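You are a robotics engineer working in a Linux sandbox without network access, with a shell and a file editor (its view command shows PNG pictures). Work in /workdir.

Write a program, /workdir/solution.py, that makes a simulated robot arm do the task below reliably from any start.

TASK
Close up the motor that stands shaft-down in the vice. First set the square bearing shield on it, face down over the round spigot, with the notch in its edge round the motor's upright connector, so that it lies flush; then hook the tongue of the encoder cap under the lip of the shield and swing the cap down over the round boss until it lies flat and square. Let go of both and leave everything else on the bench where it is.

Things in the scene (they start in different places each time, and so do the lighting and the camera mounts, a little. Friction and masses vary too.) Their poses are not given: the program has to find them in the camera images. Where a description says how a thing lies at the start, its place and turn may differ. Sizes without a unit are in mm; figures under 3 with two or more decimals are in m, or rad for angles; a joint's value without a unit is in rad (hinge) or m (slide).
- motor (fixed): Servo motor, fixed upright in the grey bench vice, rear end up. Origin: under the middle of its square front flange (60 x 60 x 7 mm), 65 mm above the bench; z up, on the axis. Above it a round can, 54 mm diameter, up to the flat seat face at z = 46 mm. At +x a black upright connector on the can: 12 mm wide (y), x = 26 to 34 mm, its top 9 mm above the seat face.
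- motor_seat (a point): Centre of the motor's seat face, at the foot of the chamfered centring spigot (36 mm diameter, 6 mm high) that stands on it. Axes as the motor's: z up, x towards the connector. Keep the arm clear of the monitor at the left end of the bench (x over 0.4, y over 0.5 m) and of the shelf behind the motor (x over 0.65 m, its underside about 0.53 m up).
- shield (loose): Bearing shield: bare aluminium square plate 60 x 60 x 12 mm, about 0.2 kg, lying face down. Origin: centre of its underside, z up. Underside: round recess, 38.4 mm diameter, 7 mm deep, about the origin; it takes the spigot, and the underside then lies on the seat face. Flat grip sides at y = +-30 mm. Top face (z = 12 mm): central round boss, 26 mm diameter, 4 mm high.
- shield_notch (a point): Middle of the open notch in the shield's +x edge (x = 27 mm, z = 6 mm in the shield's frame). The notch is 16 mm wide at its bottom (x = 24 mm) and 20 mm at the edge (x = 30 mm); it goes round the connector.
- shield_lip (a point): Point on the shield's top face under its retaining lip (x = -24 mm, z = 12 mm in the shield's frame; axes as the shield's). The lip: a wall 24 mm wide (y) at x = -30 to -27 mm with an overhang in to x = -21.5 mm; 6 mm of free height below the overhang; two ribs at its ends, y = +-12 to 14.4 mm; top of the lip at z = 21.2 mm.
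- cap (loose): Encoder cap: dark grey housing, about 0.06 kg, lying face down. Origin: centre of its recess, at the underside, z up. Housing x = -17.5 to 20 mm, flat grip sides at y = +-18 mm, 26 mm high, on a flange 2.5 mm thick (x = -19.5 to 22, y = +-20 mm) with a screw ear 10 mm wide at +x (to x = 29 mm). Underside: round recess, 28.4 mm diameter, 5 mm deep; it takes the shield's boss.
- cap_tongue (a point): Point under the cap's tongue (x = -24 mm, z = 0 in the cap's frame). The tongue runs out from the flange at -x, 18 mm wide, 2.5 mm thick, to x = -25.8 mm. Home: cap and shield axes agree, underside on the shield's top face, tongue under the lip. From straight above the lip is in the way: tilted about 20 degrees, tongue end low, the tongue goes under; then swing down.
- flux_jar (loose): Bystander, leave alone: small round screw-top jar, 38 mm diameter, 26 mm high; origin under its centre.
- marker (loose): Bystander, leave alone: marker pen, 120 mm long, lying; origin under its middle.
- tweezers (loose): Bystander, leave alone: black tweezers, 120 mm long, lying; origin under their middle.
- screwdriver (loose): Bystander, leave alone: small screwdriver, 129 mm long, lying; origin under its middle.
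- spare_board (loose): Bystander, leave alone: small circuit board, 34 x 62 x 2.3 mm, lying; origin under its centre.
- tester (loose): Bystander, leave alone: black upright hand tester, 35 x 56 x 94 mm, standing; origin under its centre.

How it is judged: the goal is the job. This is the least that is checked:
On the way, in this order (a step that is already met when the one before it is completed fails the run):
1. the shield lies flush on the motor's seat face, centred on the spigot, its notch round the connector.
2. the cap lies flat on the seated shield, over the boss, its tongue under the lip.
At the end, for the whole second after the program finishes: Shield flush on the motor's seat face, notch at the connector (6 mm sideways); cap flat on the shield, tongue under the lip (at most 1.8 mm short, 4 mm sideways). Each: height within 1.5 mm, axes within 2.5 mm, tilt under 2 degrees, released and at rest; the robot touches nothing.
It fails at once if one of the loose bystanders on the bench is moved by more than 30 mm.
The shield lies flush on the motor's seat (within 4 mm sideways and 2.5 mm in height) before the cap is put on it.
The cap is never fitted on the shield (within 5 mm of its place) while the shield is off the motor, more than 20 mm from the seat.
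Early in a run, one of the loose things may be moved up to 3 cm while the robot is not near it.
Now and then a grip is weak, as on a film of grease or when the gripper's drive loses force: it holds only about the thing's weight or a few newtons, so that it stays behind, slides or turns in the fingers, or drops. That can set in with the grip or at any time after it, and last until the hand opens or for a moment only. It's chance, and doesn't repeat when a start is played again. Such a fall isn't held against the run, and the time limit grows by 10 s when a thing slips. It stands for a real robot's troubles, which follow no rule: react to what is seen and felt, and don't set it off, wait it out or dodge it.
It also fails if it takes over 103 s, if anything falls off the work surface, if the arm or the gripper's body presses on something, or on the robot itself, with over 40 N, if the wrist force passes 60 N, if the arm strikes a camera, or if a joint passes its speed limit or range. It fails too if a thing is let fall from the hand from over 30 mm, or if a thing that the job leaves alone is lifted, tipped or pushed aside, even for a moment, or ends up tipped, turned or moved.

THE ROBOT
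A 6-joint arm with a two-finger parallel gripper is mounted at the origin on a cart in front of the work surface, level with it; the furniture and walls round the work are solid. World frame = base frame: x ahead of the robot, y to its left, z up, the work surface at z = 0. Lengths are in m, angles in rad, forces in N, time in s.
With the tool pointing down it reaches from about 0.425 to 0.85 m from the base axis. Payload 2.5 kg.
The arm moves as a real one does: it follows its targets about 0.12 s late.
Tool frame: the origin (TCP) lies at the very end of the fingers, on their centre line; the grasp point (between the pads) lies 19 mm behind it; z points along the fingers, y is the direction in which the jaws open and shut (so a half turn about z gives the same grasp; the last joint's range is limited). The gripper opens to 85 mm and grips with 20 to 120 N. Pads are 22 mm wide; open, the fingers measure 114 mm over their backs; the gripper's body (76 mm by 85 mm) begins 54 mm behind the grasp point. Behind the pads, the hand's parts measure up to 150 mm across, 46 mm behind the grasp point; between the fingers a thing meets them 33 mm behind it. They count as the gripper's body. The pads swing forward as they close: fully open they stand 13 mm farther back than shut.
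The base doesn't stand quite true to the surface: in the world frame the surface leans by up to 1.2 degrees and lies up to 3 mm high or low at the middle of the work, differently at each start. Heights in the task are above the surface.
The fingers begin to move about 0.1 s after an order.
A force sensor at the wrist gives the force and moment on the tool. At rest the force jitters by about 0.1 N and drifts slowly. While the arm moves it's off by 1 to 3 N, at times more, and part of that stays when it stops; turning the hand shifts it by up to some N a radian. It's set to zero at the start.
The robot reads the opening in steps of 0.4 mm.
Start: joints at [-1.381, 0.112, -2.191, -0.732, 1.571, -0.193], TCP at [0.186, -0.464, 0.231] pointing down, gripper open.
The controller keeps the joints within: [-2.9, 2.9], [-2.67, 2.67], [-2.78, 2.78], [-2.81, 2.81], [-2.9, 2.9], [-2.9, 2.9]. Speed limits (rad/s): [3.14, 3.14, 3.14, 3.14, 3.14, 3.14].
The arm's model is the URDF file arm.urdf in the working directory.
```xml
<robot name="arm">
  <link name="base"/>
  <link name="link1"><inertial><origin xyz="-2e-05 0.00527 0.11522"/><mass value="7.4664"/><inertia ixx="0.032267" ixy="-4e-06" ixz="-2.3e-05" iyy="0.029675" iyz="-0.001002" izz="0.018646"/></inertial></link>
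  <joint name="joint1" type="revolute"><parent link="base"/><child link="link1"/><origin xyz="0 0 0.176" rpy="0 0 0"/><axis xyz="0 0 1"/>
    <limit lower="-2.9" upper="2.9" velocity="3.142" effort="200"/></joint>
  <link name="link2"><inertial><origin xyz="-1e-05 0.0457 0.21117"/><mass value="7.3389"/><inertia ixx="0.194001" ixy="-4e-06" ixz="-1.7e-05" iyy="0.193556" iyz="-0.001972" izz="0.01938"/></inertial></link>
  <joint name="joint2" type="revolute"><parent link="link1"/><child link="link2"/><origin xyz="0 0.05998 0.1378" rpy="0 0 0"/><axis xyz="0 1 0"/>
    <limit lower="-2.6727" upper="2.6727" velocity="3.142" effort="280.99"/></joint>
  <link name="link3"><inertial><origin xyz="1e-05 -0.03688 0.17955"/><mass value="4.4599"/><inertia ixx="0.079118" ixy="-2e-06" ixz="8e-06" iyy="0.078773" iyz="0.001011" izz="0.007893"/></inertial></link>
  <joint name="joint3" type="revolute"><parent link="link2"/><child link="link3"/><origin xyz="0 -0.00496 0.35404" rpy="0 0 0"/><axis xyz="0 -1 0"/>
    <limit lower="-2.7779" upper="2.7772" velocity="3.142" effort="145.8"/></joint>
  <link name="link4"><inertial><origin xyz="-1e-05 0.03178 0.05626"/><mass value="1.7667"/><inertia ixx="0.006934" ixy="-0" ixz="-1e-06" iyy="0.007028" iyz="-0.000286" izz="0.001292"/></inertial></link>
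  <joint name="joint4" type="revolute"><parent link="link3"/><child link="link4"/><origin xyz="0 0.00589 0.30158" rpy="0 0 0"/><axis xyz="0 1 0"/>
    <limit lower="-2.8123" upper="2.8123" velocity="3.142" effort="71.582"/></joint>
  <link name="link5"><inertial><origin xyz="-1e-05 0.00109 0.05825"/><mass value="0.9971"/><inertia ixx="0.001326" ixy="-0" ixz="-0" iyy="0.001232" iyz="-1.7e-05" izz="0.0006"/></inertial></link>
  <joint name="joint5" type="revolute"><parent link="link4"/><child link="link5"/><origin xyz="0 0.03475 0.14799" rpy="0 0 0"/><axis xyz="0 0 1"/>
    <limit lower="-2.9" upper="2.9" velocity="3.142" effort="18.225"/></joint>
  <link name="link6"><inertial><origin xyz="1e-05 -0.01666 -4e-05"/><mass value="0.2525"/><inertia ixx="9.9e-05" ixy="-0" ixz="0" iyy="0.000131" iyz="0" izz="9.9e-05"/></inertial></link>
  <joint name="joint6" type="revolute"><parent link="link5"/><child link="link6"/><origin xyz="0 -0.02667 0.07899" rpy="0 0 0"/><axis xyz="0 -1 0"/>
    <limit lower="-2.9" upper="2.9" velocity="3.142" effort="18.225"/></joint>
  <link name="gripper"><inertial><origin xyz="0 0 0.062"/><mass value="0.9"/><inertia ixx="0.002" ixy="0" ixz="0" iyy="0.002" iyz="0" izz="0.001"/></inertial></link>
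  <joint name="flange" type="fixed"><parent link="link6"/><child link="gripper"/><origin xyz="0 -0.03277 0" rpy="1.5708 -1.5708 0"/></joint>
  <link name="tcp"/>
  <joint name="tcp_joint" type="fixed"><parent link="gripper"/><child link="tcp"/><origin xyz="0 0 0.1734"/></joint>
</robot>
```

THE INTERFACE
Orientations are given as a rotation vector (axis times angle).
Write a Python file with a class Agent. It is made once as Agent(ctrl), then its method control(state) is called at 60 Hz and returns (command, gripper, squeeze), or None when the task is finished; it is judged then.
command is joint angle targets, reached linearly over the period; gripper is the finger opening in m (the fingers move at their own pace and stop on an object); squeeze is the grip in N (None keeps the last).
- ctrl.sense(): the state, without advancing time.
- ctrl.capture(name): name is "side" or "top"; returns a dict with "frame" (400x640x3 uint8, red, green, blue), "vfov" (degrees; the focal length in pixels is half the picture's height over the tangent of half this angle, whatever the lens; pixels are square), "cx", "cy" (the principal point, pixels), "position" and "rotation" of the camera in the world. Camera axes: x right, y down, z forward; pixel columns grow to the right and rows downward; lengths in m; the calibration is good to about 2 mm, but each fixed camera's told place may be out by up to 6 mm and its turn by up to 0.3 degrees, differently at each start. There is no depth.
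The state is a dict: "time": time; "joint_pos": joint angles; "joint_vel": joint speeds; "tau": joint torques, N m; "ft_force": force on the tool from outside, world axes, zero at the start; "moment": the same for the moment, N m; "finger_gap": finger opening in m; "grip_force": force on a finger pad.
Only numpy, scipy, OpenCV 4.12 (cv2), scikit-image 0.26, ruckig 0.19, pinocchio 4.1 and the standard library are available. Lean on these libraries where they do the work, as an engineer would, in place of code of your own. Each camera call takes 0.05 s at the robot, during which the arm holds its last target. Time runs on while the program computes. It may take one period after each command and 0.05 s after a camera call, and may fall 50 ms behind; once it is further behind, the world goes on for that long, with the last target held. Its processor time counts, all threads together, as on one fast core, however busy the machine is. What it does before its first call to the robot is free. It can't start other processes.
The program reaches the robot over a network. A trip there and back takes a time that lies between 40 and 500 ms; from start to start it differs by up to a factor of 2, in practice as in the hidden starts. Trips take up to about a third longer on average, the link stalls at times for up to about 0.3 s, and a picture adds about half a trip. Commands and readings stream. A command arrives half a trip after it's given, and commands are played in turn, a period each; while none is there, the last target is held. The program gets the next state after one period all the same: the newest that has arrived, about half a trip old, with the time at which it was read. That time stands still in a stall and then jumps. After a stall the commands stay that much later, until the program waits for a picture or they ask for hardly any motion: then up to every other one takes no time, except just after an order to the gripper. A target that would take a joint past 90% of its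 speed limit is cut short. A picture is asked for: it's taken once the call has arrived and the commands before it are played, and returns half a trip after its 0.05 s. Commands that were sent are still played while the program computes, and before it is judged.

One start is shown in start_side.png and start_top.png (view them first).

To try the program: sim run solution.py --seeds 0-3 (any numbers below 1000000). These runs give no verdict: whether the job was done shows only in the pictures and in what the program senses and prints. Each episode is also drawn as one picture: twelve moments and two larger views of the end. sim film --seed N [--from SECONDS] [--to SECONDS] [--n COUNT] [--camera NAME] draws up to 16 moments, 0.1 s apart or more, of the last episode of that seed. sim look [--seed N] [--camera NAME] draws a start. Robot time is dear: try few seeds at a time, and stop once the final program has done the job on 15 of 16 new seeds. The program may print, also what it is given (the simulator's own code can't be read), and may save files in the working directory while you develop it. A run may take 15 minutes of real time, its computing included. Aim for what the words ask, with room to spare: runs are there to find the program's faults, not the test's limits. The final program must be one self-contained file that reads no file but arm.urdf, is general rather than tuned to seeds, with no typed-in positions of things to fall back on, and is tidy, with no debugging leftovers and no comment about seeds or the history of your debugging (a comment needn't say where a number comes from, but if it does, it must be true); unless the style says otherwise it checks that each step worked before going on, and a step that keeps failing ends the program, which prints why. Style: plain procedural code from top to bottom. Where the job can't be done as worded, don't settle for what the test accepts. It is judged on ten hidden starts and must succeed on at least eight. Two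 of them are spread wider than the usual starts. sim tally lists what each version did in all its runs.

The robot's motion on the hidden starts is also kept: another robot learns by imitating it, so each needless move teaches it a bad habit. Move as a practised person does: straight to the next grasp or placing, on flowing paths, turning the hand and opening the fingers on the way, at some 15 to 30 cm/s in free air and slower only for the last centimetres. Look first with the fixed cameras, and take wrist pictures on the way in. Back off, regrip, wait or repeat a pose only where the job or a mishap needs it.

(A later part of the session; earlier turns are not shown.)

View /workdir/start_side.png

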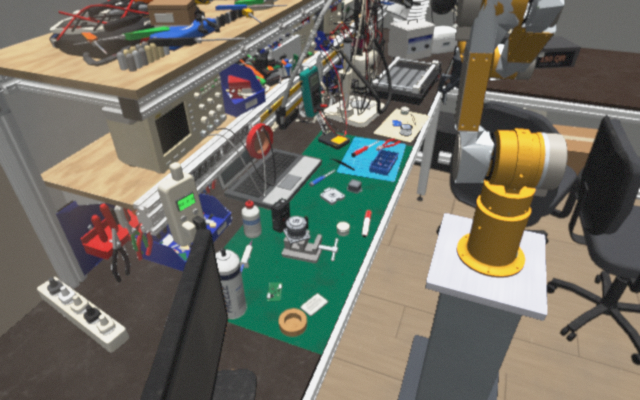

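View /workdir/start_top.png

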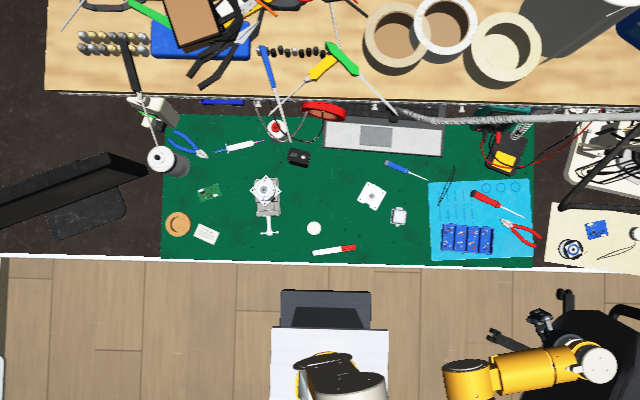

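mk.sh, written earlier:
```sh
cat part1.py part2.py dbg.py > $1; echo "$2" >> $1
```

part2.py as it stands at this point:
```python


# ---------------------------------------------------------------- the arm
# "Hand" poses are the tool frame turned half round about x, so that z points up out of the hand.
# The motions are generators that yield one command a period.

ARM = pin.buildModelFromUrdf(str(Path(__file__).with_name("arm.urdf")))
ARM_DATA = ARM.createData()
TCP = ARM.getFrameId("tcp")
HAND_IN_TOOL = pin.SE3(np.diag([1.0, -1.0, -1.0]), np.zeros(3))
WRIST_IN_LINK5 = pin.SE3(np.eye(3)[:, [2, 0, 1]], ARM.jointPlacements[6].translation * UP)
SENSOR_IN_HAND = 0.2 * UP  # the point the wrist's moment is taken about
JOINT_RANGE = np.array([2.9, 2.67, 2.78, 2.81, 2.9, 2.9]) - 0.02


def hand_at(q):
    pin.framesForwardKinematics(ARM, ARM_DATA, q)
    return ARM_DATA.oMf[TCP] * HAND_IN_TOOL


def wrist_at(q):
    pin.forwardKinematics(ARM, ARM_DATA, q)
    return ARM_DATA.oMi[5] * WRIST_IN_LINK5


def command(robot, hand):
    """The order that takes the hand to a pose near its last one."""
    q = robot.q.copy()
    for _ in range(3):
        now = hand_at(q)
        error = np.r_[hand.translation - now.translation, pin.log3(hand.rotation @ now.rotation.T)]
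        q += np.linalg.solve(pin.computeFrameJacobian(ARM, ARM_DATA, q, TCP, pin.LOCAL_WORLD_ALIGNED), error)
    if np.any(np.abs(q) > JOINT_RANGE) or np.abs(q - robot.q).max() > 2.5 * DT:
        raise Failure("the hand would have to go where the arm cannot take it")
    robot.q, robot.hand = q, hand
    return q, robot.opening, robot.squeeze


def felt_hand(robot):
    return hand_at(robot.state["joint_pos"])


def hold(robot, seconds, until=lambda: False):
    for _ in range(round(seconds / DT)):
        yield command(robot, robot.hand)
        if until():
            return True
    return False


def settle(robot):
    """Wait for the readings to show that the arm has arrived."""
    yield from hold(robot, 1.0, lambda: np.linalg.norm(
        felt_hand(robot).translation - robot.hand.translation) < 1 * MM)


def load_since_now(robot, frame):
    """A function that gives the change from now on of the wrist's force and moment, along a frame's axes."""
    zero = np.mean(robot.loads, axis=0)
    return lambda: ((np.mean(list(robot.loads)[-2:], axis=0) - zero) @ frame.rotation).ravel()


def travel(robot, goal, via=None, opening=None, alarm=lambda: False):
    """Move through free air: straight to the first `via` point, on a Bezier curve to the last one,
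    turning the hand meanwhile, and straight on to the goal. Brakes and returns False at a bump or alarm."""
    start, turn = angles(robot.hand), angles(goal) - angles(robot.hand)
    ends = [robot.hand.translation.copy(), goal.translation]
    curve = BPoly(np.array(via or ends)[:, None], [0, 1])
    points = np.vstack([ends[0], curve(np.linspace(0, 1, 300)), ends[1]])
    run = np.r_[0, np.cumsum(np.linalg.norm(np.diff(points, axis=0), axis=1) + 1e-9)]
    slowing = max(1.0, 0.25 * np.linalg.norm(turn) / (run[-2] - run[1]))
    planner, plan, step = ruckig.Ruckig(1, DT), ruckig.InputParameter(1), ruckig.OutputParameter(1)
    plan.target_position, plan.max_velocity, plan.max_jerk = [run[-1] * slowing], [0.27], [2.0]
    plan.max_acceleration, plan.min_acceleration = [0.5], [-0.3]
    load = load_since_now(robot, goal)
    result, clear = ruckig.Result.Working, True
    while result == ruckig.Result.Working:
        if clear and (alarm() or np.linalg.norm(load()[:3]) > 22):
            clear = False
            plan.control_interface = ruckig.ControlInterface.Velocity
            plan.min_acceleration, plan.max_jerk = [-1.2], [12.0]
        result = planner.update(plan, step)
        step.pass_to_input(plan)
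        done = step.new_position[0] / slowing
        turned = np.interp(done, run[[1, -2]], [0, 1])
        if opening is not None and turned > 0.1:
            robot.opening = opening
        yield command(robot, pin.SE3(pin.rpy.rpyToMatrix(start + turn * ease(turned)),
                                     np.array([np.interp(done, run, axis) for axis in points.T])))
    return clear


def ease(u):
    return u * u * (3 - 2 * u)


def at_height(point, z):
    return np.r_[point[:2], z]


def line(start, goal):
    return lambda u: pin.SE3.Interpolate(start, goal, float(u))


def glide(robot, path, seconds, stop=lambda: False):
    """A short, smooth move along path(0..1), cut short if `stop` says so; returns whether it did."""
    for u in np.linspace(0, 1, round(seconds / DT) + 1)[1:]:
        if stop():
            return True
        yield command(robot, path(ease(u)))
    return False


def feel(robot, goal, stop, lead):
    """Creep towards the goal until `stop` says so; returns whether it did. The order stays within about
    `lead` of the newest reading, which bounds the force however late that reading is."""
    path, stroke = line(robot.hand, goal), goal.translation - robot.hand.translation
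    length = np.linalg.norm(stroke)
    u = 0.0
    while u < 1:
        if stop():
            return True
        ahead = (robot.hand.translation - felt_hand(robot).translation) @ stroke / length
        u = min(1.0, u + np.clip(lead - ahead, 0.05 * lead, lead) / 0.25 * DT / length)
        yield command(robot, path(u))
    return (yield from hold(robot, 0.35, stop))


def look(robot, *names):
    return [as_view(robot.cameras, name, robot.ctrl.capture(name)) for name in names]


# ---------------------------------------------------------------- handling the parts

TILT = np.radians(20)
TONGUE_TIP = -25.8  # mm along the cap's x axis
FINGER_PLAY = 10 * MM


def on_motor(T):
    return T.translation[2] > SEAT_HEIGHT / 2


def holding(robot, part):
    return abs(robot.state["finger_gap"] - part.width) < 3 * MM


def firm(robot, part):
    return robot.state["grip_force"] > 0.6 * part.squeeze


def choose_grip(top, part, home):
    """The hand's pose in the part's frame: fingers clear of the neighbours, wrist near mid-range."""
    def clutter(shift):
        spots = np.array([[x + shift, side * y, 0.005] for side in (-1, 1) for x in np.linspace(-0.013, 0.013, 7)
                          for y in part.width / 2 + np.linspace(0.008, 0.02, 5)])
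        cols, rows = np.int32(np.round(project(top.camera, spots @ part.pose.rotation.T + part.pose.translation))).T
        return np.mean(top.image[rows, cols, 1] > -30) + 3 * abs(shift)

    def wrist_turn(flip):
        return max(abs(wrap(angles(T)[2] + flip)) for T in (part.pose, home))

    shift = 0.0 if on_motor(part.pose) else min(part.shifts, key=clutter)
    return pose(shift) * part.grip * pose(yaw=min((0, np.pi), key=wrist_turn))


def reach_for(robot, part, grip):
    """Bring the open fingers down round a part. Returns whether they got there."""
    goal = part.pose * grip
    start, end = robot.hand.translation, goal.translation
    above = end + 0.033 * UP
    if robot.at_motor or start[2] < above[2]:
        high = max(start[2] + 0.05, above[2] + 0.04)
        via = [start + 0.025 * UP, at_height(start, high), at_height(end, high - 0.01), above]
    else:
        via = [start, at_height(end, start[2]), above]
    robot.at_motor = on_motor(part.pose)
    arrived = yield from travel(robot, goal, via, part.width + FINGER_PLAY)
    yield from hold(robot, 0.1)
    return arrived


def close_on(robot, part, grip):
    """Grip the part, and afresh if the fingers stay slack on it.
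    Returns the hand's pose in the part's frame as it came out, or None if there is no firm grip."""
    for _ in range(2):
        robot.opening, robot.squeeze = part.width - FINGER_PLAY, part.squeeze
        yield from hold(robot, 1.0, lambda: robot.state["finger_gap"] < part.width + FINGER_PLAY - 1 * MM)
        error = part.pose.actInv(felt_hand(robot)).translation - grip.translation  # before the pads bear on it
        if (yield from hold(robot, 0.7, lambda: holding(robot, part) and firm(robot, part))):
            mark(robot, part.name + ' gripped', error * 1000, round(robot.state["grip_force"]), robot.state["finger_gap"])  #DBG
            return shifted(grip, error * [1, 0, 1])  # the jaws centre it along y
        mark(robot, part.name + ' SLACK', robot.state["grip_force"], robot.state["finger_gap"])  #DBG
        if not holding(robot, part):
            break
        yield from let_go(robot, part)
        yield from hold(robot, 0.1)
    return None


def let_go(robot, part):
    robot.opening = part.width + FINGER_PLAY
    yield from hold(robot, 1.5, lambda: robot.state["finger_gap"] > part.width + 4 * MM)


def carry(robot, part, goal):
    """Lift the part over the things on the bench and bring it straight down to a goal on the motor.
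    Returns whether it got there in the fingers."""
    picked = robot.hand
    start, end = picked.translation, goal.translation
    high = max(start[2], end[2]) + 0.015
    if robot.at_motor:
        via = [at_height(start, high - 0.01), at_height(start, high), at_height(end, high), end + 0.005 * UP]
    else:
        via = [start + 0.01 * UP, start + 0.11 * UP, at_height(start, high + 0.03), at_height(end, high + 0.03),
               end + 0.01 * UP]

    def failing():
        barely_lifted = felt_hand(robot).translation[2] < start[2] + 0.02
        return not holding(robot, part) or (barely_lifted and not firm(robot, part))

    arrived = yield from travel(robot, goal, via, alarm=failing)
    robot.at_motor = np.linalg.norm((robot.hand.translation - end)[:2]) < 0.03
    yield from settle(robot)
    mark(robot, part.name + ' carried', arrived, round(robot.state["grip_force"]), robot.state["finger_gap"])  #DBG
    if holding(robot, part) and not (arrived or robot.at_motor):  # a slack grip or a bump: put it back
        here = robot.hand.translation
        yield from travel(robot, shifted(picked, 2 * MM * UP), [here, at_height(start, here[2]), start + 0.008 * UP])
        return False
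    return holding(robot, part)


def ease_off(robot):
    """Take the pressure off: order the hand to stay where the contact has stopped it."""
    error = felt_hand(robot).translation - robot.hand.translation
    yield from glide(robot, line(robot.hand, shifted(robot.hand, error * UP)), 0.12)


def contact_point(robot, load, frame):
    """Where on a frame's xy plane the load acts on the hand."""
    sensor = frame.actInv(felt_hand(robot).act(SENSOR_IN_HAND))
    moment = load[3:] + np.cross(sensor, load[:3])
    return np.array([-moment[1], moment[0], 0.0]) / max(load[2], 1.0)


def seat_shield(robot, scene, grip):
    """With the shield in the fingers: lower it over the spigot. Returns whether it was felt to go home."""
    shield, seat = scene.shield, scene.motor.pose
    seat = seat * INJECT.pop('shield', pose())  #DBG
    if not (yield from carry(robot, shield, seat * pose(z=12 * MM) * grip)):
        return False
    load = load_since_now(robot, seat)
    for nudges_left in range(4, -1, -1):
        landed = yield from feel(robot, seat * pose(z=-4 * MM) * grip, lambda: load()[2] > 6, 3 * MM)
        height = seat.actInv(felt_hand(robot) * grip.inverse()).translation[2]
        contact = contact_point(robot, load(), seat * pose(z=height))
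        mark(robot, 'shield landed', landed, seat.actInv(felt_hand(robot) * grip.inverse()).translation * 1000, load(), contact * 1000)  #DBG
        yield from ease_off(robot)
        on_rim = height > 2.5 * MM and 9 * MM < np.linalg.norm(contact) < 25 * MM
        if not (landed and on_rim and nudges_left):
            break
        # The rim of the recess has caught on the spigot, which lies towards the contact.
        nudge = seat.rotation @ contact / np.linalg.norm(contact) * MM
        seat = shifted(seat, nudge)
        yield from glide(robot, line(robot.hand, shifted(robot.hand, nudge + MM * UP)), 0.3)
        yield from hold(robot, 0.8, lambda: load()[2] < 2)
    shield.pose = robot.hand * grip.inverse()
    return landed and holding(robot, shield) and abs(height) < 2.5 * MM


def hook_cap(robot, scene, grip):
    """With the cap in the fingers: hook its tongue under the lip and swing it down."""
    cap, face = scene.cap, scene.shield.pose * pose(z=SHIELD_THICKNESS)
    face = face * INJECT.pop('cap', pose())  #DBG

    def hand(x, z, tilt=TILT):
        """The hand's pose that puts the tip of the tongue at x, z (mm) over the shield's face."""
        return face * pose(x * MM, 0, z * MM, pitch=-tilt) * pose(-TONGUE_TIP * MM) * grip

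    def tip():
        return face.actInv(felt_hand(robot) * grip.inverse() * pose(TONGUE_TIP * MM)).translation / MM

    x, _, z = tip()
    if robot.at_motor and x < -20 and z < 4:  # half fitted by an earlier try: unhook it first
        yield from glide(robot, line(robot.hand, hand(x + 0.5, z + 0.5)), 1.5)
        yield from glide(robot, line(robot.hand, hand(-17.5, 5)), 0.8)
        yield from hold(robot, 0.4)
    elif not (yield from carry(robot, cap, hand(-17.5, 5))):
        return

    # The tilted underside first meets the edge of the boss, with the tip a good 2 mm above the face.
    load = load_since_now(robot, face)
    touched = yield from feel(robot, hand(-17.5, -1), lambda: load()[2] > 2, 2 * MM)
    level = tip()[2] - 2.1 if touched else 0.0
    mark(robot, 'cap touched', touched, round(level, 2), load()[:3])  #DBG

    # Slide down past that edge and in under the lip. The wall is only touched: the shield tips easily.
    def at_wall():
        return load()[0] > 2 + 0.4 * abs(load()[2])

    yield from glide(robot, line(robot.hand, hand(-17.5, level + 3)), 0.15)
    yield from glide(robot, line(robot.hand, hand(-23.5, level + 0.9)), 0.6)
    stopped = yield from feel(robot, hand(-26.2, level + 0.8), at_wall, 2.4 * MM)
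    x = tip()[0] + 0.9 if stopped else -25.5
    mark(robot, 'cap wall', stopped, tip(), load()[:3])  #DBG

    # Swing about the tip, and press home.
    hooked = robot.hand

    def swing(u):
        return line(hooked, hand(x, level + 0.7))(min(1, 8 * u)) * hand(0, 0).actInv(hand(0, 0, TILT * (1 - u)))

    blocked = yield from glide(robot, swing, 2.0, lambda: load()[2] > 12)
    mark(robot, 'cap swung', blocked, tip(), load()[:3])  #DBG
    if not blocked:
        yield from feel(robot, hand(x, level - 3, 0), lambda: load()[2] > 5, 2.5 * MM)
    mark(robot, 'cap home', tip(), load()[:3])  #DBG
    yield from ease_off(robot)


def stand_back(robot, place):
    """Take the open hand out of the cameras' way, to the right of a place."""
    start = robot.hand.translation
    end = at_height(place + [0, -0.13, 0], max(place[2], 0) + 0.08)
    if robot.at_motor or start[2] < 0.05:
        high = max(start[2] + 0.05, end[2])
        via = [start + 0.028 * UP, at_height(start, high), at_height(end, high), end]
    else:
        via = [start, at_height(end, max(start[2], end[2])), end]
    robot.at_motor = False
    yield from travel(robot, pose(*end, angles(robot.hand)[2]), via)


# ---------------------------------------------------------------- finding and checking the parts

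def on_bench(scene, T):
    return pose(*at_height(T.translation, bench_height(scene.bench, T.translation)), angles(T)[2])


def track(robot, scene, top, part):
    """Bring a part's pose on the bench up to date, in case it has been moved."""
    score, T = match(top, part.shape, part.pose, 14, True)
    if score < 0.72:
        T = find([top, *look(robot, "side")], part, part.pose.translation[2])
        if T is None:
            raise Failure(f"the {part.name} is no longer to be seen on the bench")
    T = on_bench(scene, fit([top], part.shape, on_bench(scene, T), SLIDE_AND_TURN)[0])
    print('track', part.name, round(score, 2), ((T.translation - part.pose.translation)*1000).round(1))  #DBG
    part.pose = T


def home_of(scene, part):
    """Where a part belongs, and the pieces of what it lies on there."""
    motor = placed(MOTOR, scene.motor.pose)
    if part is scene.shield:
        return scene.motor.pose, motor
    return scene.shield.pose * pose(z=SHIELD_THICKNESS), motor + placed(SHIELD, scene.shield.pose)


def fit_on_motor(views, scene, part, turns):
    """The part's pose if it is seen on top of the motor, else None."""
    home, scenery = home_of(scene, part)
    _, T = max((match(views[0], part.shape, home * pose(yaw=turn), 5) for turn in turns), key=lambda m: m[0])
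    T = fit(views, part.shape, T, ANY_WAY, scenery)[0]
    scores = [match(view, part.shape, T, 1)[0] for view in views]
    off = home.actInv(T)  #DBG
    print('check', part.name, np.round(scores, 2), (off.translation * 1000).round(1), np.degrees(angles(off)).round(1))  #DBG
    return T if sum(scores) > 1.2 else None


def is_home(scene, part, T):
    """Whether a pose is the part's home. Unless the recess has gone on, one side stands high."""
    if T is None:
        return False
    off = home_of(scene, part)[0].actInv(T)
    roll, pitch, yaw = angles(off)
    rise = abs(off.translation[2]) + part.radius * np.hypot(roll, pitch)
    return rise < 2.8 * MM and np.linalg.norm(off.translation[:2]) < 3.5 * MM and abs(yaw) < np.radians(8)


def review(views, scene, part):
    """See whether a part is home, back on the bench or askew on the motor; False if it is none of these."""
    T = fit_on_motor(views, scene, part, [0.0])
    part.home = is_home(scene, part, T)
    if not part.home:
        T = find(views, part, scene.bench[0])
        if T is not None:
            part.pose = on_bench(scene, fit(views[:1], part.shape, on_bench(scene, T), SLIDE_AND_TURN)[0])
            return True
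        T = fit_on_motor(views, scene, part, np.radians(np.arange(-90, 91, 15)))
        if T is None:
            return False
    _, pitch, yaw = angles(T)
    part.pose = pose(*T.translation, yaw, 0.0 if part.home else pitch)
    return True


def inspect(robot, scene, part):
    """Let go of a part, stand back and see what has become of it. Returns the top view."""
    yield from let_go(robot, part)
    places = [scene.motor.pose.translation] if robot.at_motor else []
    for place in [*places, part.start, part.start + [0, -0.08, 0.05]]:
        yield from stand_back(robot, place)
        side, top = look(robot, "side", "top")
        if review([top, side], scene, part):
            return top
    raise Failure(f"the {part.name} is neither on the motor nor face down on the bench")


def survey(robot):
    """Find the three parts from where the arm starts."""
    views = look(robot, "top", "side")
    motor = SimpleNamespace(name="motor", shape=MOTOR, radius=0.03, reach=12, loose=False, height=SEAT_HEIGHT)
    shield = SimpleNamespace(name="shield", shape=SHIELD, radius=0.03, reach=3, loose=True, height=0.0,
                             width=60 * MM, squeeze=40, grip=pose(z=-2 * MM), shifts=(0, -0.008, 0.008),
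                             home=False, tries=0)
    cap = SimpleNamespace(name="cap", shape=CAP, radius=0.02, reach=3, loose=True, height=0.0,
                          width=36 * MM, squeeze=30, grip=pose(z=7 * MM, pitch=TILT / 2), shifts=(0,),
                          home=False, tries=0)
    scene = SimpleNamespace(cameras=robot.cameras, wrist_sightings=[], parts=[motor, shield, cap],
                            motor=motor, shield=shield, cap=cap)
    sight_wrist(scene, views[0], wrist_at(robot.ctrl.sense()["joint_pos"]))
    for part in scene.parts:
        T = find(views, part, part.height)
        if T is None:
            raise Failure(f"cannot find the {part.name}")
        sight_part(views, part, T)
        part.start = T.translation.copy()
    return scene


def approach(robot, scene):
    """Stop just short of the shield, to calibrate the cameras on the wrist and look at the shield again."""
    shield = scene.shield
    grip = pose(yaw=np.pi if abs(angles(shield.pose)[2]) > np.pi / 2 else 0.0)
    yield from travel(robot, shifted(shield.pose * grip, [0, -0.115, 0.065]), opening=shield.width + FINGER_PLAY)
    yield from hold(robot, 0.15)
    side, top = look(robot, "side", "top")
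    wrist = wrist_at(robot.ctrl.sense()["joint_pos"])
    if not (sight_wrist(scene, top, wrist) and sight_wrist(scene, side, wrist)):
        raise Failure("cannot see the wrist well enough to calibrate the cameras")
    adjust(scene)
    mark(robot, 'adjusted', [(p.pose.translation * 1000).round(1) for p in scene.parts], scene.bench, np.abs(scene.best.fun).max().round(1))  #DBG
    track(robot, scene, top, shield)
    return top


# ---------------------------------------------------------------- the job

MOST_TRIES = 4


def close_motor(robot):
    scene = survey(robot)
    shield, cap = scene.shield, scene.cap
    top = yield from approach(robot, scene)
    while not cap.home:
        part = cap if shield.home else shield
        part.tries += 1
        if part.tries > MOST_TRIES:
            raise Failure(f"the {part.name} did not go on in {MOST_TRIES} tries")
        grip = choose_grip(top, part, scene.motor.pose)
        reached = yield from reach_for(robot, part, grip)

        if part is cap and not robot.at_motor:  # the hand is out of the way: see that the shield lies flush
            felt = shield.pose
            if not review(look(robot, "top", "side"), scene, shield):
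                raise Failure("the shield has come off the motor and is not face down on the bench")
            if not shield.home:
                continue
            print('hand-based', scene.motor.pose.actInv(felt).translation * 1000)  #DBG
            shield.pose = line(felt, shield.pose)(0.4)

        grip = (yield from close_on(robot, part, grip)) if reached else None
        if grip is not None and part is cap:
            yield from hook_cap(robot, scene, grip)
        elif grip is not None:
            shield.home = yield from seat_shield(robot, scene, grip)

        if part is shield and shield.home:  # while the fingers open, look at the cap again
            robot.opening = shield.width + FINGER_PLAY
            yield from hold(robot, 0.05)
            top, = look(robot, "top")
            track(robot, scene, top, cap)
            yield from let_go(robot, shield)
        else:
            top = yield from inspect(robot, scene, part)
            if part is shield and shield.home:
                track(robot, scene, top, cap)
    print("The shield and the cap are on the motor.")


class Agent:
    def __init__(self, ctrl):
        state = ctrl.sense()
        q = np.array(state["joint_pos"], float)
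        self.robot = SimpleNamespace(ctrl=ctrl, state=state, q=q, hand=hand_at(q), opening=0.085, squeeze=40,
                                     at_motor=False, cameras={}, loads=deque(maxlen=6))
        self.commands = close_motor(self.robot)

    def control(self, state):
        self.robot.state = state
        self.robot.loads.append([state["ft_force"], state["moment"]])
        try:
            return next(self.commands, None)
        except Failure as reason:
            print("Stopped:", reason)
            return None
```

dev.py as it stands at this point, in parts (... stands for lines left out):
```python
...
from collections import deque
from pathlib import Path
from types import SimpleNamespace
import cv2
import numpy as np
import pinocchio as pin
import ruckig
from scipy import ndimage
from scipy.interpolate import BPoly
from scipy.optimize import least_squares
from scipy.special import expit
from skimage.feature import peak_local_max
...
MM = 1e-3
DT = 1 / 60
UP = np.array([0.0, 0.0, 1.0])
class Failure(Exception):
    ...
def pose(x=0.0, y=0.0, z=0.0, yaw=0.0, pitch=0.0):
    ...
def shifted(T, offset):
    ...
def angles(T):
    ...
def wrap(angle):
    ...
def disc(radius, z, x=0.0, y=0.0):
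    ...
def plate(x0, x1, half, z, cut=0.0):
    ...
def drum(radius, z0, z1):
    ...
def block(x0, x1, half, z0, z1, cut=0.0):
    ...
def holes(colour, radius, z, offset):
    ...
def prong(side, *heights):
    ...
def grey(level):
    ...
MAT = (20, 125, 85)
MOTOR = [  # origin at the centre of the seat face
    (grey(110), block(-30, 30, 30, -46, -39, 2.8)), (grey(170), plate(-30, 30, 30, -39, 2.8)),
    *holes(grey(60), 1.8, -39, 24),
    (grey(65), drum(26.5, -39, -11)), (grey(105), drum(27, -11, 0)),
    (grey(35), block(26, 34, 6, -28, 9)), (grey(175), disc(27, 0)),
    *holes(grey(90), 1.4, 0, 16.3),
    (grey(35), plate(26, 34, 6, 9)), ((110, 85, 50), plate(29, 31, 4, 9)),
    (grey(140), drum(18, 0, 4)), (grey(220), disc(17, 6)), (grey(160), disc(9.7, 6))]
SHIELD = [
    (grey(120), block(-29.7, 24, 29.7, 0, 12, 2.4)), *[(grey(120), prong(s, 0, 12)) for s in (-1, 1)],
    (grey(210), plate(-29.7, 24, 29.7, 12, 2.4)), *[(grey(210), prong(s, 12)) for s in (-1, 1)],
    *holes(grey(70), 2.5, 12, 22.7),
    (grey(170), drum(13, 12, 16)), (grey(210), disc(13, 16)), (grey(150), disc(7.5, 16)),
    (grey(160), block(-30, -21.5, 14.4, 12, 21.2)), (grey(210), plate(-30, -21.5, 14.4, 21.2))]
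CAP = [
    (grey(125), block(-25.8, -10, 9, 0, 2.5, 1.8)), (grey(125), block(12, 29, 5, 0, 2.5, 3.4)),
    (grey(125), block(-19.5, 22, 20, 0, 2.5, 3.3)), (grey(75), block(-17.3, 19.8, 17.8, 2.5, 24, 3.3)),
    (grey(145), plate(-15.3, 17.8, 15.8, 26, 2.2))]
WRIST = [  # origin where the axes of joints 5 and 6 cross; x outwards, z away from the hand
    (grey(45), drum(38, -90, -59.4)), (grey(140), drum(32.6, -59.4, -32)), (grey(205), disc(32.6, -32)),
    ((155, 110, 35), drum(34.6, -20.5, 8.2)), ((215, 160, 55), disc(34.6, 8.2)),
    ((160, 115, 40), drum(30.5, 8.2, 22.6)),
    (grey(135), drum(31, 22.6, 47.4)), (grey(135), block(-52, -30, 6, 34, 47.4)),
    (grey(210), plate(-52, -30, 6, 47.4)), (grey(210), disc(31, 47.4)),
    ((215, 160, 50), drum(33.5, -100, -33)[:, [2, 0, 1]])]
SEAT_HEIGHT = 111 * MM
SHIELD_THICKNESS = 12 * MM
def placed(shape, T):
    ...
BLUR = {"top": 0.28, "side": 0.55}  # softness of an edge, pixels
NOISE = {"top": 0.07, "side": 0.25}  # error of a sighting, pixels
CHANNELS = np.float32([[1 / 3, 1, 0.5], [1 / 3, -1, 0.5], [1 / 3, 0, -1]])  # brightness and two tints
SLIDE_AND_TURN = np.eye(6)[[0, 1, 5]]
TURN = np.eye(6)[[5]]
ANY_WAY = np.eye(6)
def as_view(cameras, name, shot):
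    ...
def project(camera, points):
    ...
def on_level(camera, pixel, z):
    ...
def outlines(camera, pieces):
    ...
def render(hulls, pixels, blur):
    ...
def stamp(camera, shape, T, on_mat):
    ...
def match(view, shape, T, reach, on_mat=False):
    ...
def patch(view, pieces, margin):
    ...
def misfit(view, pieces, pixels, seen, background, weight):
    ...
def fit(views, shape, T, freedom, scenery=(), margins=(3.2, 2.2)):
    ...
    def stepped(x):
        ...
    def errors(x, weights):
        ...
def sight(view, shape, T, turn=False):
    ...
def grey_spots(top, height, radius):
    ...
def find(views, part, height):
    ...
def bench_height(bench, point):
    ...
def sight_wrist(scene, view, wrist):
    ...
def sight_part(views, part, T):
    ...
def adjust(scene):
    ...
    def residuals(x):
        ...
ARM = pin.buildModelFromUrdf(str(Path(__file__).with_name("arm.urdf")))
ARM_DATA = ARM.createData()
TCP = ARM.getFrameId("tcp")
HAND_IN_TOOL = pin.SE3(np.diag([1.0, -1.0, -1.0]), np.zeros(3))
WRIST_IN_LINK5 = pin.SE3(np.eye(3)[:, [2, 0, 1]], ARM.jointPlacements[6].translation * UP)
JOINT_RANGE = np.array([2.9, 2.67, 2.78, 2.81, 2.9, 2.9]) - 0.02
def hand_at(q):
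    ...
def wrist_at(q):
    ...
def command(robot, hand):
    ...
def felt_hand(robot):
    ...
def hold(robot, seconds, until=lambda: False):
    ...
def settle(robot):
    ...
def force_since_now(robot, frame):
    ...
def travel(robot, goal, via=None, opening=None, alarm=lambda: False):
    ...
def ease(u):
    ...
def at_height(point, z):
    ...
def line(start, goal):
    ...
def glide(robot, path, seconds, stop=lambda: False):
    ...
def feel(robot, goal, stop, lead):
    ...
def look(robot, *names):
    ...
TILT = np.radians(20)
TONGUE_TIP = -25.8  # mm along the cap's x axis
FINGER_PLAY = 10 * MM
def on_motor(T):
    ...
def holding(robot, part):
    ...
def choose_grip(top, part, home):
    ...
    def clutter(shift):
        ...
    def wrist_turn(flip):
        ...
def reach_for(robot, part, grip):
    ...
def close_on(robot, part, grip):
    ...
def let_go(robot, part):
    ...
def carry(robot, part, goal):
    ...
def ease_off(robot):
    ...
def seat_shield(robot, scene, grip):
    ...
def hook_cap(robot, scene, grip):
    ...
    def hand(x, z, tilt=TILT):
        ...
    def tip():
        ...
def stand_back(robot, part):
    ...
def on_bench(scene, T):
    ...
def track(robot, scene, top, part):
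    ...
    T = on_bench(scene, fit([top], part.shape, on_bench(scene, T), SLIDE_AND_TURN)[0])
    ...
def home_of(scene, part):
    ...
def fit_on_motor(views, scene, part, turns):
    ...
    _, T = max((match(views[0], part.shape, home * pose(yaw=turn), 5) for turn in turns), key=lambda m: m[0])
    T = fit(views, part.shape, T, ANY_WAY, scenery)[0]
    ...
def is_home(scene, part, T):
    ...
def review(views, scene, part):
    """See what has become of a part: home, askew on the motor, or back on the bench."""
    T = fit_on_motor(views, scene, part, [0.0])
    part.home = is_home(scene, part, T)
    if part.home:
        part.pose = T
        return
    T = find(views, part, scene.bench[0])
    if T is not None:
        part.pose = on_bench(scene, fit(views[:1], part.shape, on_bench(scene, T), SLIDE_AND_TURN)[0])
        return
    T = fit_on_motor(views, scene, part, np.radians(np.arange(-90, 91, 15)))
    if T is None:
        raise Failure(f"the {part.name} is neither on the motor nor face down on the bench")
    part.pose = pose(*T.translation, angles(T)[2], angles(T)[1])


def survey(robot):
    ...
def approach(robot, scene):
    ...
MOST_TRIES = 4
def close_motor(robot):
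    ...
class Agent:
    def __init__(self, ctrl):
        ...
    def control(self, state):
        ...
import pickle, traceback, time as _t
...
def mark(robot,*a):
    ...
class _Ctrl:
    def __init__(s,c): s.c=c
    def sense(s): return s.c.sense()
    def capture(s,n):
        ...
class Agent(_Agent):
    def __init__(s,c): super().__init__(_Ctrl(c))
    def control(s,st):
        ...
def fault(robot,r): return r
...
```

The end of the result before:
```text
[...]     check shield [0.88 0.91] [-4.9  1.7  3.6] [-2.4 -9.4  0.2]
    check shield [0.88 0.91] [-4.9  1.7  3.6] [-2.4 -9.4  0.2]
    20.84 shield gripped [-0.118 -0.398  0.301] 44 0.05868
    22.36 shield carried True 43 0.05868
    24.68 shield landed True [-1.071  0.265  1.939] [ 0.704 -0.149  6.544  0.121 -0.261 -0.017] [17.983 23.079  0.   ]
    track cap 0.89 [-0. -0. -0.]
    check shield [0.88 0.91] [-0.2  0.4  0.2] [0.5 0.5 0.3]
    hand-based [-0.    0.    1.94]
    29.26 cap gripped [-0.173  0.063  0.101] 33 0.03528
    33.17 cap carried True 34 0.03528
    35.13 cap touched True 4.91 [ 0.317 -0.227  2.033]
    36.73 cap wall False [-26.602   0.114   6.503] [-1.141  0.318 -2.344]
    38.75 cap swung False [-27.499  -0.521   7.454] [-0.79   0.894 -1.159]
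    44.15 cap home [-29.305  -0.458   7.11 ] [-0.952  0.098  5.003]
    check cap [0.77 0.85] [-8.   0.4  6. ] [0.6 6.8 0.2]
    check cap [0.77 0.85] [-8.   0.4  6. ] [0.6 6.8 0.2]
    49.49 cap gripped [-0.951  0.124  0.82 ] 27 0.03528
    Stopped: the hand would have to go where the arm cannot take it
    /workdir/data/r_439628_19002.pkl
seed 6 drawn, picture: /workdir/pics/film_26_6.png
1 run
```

```bash
cd /workdir; python3 - <<'E'
s=open('part2.py').read()
def rep(a,b):
    global s
    assert a in s,a
    s=s.replace(a,b)
rep("0.25 * np.linalg.norm(turn) / (run[-2] - run[1])","np.linalg.norm(turn * [0.8, 0.8, 0.25]) / (run[-2] - run[1])")
rep('''    if holding(robot, part) and not (arrived or robot.at_motor):  # a slack grip or a bump: put it back
        here = robot.hand.translation
        yield from travel(robot, shifted(picked, 2 * MM * UP), [here, at_height(start, here[2]), start + 0.008 * UP])
        return False
''','''    if holding(robot, part) and not arrived:  # a slack grip or a bump: put it back
        here = robot.hand.translation
        yield from travel(robot, shifted(picked, 2 * MM * UP),
                          [here, here + 0.01 * UP, at_height(start, here[2]), start + 0.005 * UP])
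        robot.at_motor = on_motor(picked)
        return False
''')
rep("shield.pose = robot.hand * grip.inverse()","shield.pose = felt_hand(robot) * grip.inverse()")
rep('''            felt = shield.pose
''','''            left_at = shield.pose
''')
rep('''            print('hand-based', scene.motor.pose.actInv(felt).translation * 1000)  #DBG
            shield.pose = line(felt, shield.pose)(0.4)
''','''            print('hand-based', scene.motor.pose.actInv(left_at).translation * 1000)  #DBG
            # The jaws centre both parts alike, so where they left the shield counts too, sideways.
            shield.pose *= pose(y=shield.pose.actInv(left_at).translation[1] / 2)
''')
rep('''    part.pose = pose(*T.translation, yaw, 0.0 if part.home else pitch)
''','''    if part.home:
        part.pose = pose(*at_height(T.translation, home_of(scene, part)[0].translation[2]), yaw)
    else:
        part.pose = pose(*T.translation, yaw, pitch)
''')
rep("rise < 2.8","rise < 2.5")
rep('''    yield from glide(robot, line(robot.hand, hand(-23.5, level + 0.9)), 0.6)
    stopped = yield from feel(robot, hand(-26.2, level + 0.8), at_wall, 2.4 * MM)
    x = tip()[0] + 0.9 if stopped else -25.5
    mark(robot, 'cap wall', stopped, tip(), load()[:3])  #DBG
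''','''    x = -17.5
    if level < 4:  # or else it has shifted in the fingers, and is just set down for a fresh grip
        yield from glide(robot, line(robot.hand, hand(-23.5, level + 0.9)), 0.6)
        stopped = yield from feel(robot, hand(-26.2, level + 0.8), at_wall, 2.4 * MM)
        x = tip()[0] + 0.9 if stopped else -25.5
        mark(robot, 'cap wall', stopped, tip(), load()[:3])  #DBG
''')
open('part2.py','w').write(s)
E
cat > drop.txt <<'E'
_d={}
def fault(robot,r):
    w=round(r[1]*1000); p=robot.hand.translation
    if w in WHICH and w not in _d and p[2]>.12 and p[1]>YD: _d[w]=20; print('DROP',p)
    if _d.get(w,0)>0: _d[w]-=1; return r[0],r[1]+.02,r[2]
    return r
E
sh mk.sh devB.py "INJECT={'cap':pose(.005)}";  sh mk.sh devC.py "INJECT={'cap':pose(-.006)}"; sh mk.sh devA.py "WHICH=(26,50);YD=.04
$(cat drop.txt)"
sim run devA.py --seeds 7-8; sim run devB.py --seeds 9; sim run devC.py --seeds 10
```

```text
seed 7: ran (65.01 s, 3.92 s of it while the program computed)
  peaks (forces smoothed over 0.04 s; joint_speed as a share of its limit): {'wrist_N': 21.54, 'joint_speed': 0.47}
  printed:
    wrist 0.84
    wrist 0.82
    wrist 0.84
    4.37 adjusted [array([520.4, 291.6, 115.4]), array([463.2, -81.5,  -1.5]), array([ 516.2, -175.6,   -2.7])] [-0.     0.003  0.015] 1.3
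    track shield 0.96 [-0. -0. -0.]
    7.15 shield gripped [-0.491 -0.392  0.607] 45 0.05868
    DROP [0.482 0.04  0.143]
    9.53 shield carried False 0 0.05004
    check shield [0.37 0.18] [ 6.7  4.3 -0.8] [-4.  -0.1  0.1]
    16.43 shield gripped [-0.564 -0.553  0.643] 45 0.05868
    17.23 shield carried False 0 0.05004
    check shield [0.37 0.17] [ 6.7  4.4 -0.8] [-3.8 -0.3  0.1]
    23.57 shield gripped [-0.496 -0.448  0.61 ] 46 0.05868
    25.97 shield carried True 46 0.05868
    28.62 shield landed True [-0.807  0.293  1.021] [ 2.026 -0.747  6.865 -0.016 -0.434 -0.018] [ 3.886 19.402  0.   ]
    track cap 0.87 [23.   8.1  0.2]
    check shield [0.84 0.92] [-0.5  0.5  0.5] [ 0.8  1.  -0.5]
    hand-based [-0.922  0.325  0.993]
    33.45 cap gripped [-0.003  0.14   0.082] 32 0.03528
    34.17 cap carried False 2 0.036000000000000004
    check cap [ 0.06 -0.12] [12.  -2.8 -3.2] [-6.7 -0.5 -2.3]
    check shield [0.84 0.92] [-0.5  0.5  0.5] [ 0.8  0.9 -0.5]
    hand-based [-0.466  0.386  0.   ]
    40.84 cap gripped [-0.001  0.006  0.011] 26 0.03528
    DROP [0.53  0.042 0.171]
    43.60 cap carried False 0 0.025920000000000002
    check cap [ 0.08 -0.12] [11.9 -2.9 -2.9] [-6.7 -0.2 -2.1]
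    check shield [0.84 0.92] [-0.5  0.4  0.4] [ 0.7  1.  -0.5]
    hand-based [-0.457  0.422  0.   ]
    51.94 cap gripped [-0.027  0.029  0.039] 27 0.03528
    54.31 cap carried True 33 0.03528
    55.88 cap touched True -0.46 [-0.112  0.177  2.004]
    57.80 cap wall False [-25.95    0.086   0.219] [ 1.899 -0.39   2.007]
    59.82 cap swung False [-26.798  -0.762   2.102] [ 0.237 -0.107  0.83 ]
    60.45 cap home [-26.392   0.048   0.66 ] [ 1.031 -0.439  5.501]
    check cap [0.77 0.83] [-0.3  0.7  0. ] [-1.3  1.  -1.9]
    The shield and the cap are on the motor.
    /workdir/data/r_421671_19199.pkl
seed 8: ran (60.49 s, 4.96 s of it while the program computed)
  peaks (forces smoothed over 0.04 s; joint_speed as a share of its limit): {'wrist_N': 18.91, 'joint_speed': 0.65}
  printed:
    wrist 0.83
    wrist 0.82
    wrist 0.84
    4.92 adjusted [array([552.9, 296.8, 110.9]), array([529.4, -11.4,   1.7]), array([ 440.9, -188.8,    3.3])] [ 0.002 -0.007 -0.005] 1.0
    track shield 0.96 [16.6  4.6 -0.1]
    7.92 shield gripped [-0.235 -0.425  0.523] 46 0.058320000000000004
    DROP [0.547 0.042 0.122]
    10.08 shield carried False 0 0.05004
    check shield [0.26 0.51] [ 2.4 -2.1 -1.6] [-4.8 -0.7  1.2]
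    16.59 shield gripped [-0.416 -0.367  0.649] 43 0.05868
    19.09 shield carried True 46 0.058320000000000004
    21.69 shield landed True [-0.761  0.217  1.406] [ 2.288 -0.523  6.062 -0.209 -0.498  0.015] [  6.497 -17.258   0.   ]
    track cap 0.93 [-0. -0.  0.]
    check shield [0.83 0.91] [-1.1 -0.3  0.2] [ 0.4 -0.6 -0.6]
    hand-based [-0.92   0.32   1.377]
    26.73 cap gripped [-0.017  0.001  0.012] 23 0.03528
    DROP [0.493 0.041 0.169]
    29.60 cap carried False 0 0.025920000000000002
    check cap [ 0.1  -0.11] [12.9  5.5 -7. ] [-1.5 -3.2 -7.7]
    check shield [0.83 0.91] [-1.1 -0.3  0.2] [ 0.3 -0.6 -0.6]
    hand-based [-1.1    0.031  0.   ]
    38.08 cap gripped [-0.008  0.009  0.018] 30 0.038880000000000005
    40.65 cap carried True 30 0.038880000000000005
    42.16 cap touched True -0.71 [ 0.135 -0.599  2.108]
    43.90 cap wall False [-26.015  -0.045  -0.05 ] [-0.661 -0.168  3.948]
    45.89 cap swung True [-27.947  -0.084   4.406] [ 1.539 -0.689 12.115]
    45.89 cap home [-27.947  -0.084   4.406] [ 1.539 -0.689 12.115]
    check cap [0.22 0.39] [-1.  17.2 -5.9] [4.7 3.7 5.1]
    check cap [ 0.11 -0.51] [ 1.  -5.4 -3.9] [ -5.3   8.3 -90.4]
    check cap [-0.06  0.45] [10.6 -2.7  6.5] [-4.5 -7.3  0.5]
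    check shield [0.29 0.41] [-0.2 -0.5  0.1] [-1.5 -0.3 -0.2]
    check shield [0.3  0.04] [-1.8 10.3  0.4] [ 1.  -0.8 29. ]
    Stopped: the shield has come off the motor and is not face down on the bench
    /workdir/data/r_420875_19172.pkl
seed 7 drawn, picture: /workdir/pics/film_28_7.png
seed 8 drawn, picture: /workdir/pics/film_28_8.png
2 run
seed 9: ran (54.23 s, 6.2 s of it while the program computed)
  peaks (forces smoothed over 0.04 s; joint_speed as a share of its limit): {'wrist_N': 56.26, 'joint_speed': 0.36}
  printed:
    wrist 0.87
    wrist 0.85
    wrist 0.87
    4.17 adjusted [array([487.8, 257.9, 108.6]), array([ 510.5, -151.8,    1.1]), array([513. , -71.8,   0.4])] [-0.     0.002 -0.008] 1.9
    track shield 0.94 [-13.4  19.8  -0.2]
    check shield [0.41 0.06] [7.2 1.7 1.5] [-1.7  4.1 -0.3]
    check shield [0.41 0.06] [7.2 1.7 1.5] [-1.7  4.1 -0.3]
    check shield [0.41 0.04] [7.2 1.7 1.5] [-1.8  4.2 -0.3]
    13.88 shield gripped [-11.966   0.914  11.954] 27 0.060840000000000005
    14.90 shield carried False 26 0.0504
    check shield [0.41 0.05] [7.2 1.7 1.5] [-1.7  4.1 -0.3]
    20.04 shield gripped [-0.453 -0.251  0.701] 44 0.05868
    22.98 shield carried True 46 0.05868
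    25.24 shield landed True [-0.701  0.043  1.435] [ 0.618 -2.969  6.796 -0.78  -0.068  0.049] [ -0.809 -28.09    0.   ]
    track cap 0.71 [17.  -7.5  0.1]
    check shield [0.86 0.91] [ 0.4  1.1 -0.7] [-0.2 -0.7  0.2]
    hand-based [-1.1    0.19   1.405]
    30.62 cap SLACK 12.892756787815927 0.02628
    check cap [ 0.06 -0.51] [ 4.4 17.8  6.1] [ 3.2  0.7 -4.1]
    check shield [0.86 0.91] [ 0.4  1.1 -0.7] [-0.2 -0.7  0.2]
    hand-based [0.372 0.667 0.   ]
    37.00 cap SLACK 9.109714776986948 0.02628
    check cap [ 0.05 -0.52] [ 4.4 17.7  5.8] [ 2.8  0.4 -4.4]
    check shield [0.86 0.91] [ 0.4  1.1 -0.7] [-0.2 -0.7  0.1]
    hand-based [0.386 0.903 0.   ]
    43.38 cap SLACK 4.157964230610105 0.025920000000000002
    check cap [ 0.08 -0.46] [ 4.7 15.8  5.9] [ 1.4  3.3 -0.6]
    check shield [0.86 0.91] [ 0.4  1.2 -0.8] [-0.1 -0.7  0.1]
    hand-based [0.367 1.023 0.   ]
    49.79 cap SLACK 13.571782654689741 0.02628
    check cap [ 0.09 -0.46] [ 4.8 15.9  6. ] [ 1.8  3.5 -0.3]
    Stopped: the cap did not go on in 4 tries
    /workdir/data/r_427335_19318.pkl
seed 9 drawn, picture: /workdir/pics/film_29_9.png
1 run
seed 10: ran (60.33 s, 2.76 s of it while the program computed)
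  peaks (forces smoothed over 0.04 s; joint_speed as a share of its limit): {'wrist_N': 22.47, 'joint_speed': 0.64}
  printed:
    wrist 0.86
    wrist 0.84
    wrist 0.89
    4.35 adjusted [array([553.1, 173.5, 111.8]), array([ 561.4, -139.9,   -0.9]), array([490.9, -28. ,  -0. ])] [ 0.    -0.004  0.005] 1.0
    track shield 0.97 [ 0. -0. -0.]
    7.25 shield gripped [-0.578 -0.209  0.697] 44 0.05868
    9.96 shield carried True 46 0.05868
    12.40 shield landed True [-0.363  0.473  1.352] [ 3.765  0.28   6.517 -0.16  -0.754  0.018] [  0.214 -32.862   0.   ]
    track cap 0.92 [-13.9  10.6   0.1]
    check shield [0.85 0.9 ] [-1.   0.   0.2] [-0.3 -0.2 -0.5]
    hand-based [-0.556  0.685  1.302]
    16.28 cap gripped [-0.074  0.003  0.041] 33 0.03528
    19.54 cap carried True 35 0.03528
    22.38 cap touched True 6.4 [-0.613 -0.664  2.043]
    24.54 cap swung False [-18.619   0.471   9.257] [-0.421  2.342 -7.069]
    32.02 cap home [-20.949   0.712   8.832] [0.342 0.755 4.056]
    check cap [0.84 0.83] [ 2.6 -1.3  4.7] [-2.1 11.  -1.7]
    check cap [0.84 0.83] [ 2.6 -1.3  4.7] [-2.1 11.  -1.7]
    38.08 cap gripped [-0.292 -0.229  0.306] 24 0.03528
    38.52 cap carried False 1 0.036000000000000004
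    check cap [0.84 0.83] [ 2.5 -1.9  4.5] [-1.8 10.9 -2.7]
    check cap [0.84 0.83] [ 2.5 -1.9  4.5] [-1.8 10.9 -2.7]
    45.58 cap gripped [-0.297 -0.218  0.325] 24 0.03528
    50.13 cap carried True 33 0.03528
    51.59 cap touched True -0.68 [ 0.125 -0.096  2.039]
    53.48 cap wall False [-25.936   0.058  -0.048] [ 1.217 -0.095  0.508]
    55.48 cap swung False [-26.943  -0.189   2.063] [-0.001  0.213 -0.111]
    56.10 cap home [-26.328   0.219   0.35 ] [ 0.7   -0.259  5.039]
    check cap [0.69 0.77] [-0.5 -0.5  0. ] [-1.7 -0.1 -0.5]
    The shield and the cap are on the motor.
    /workdir/data/r_444753_19433.pkl
seed 10 drawn, picture: /workdir/pics/film_30_10.png
1 run
```

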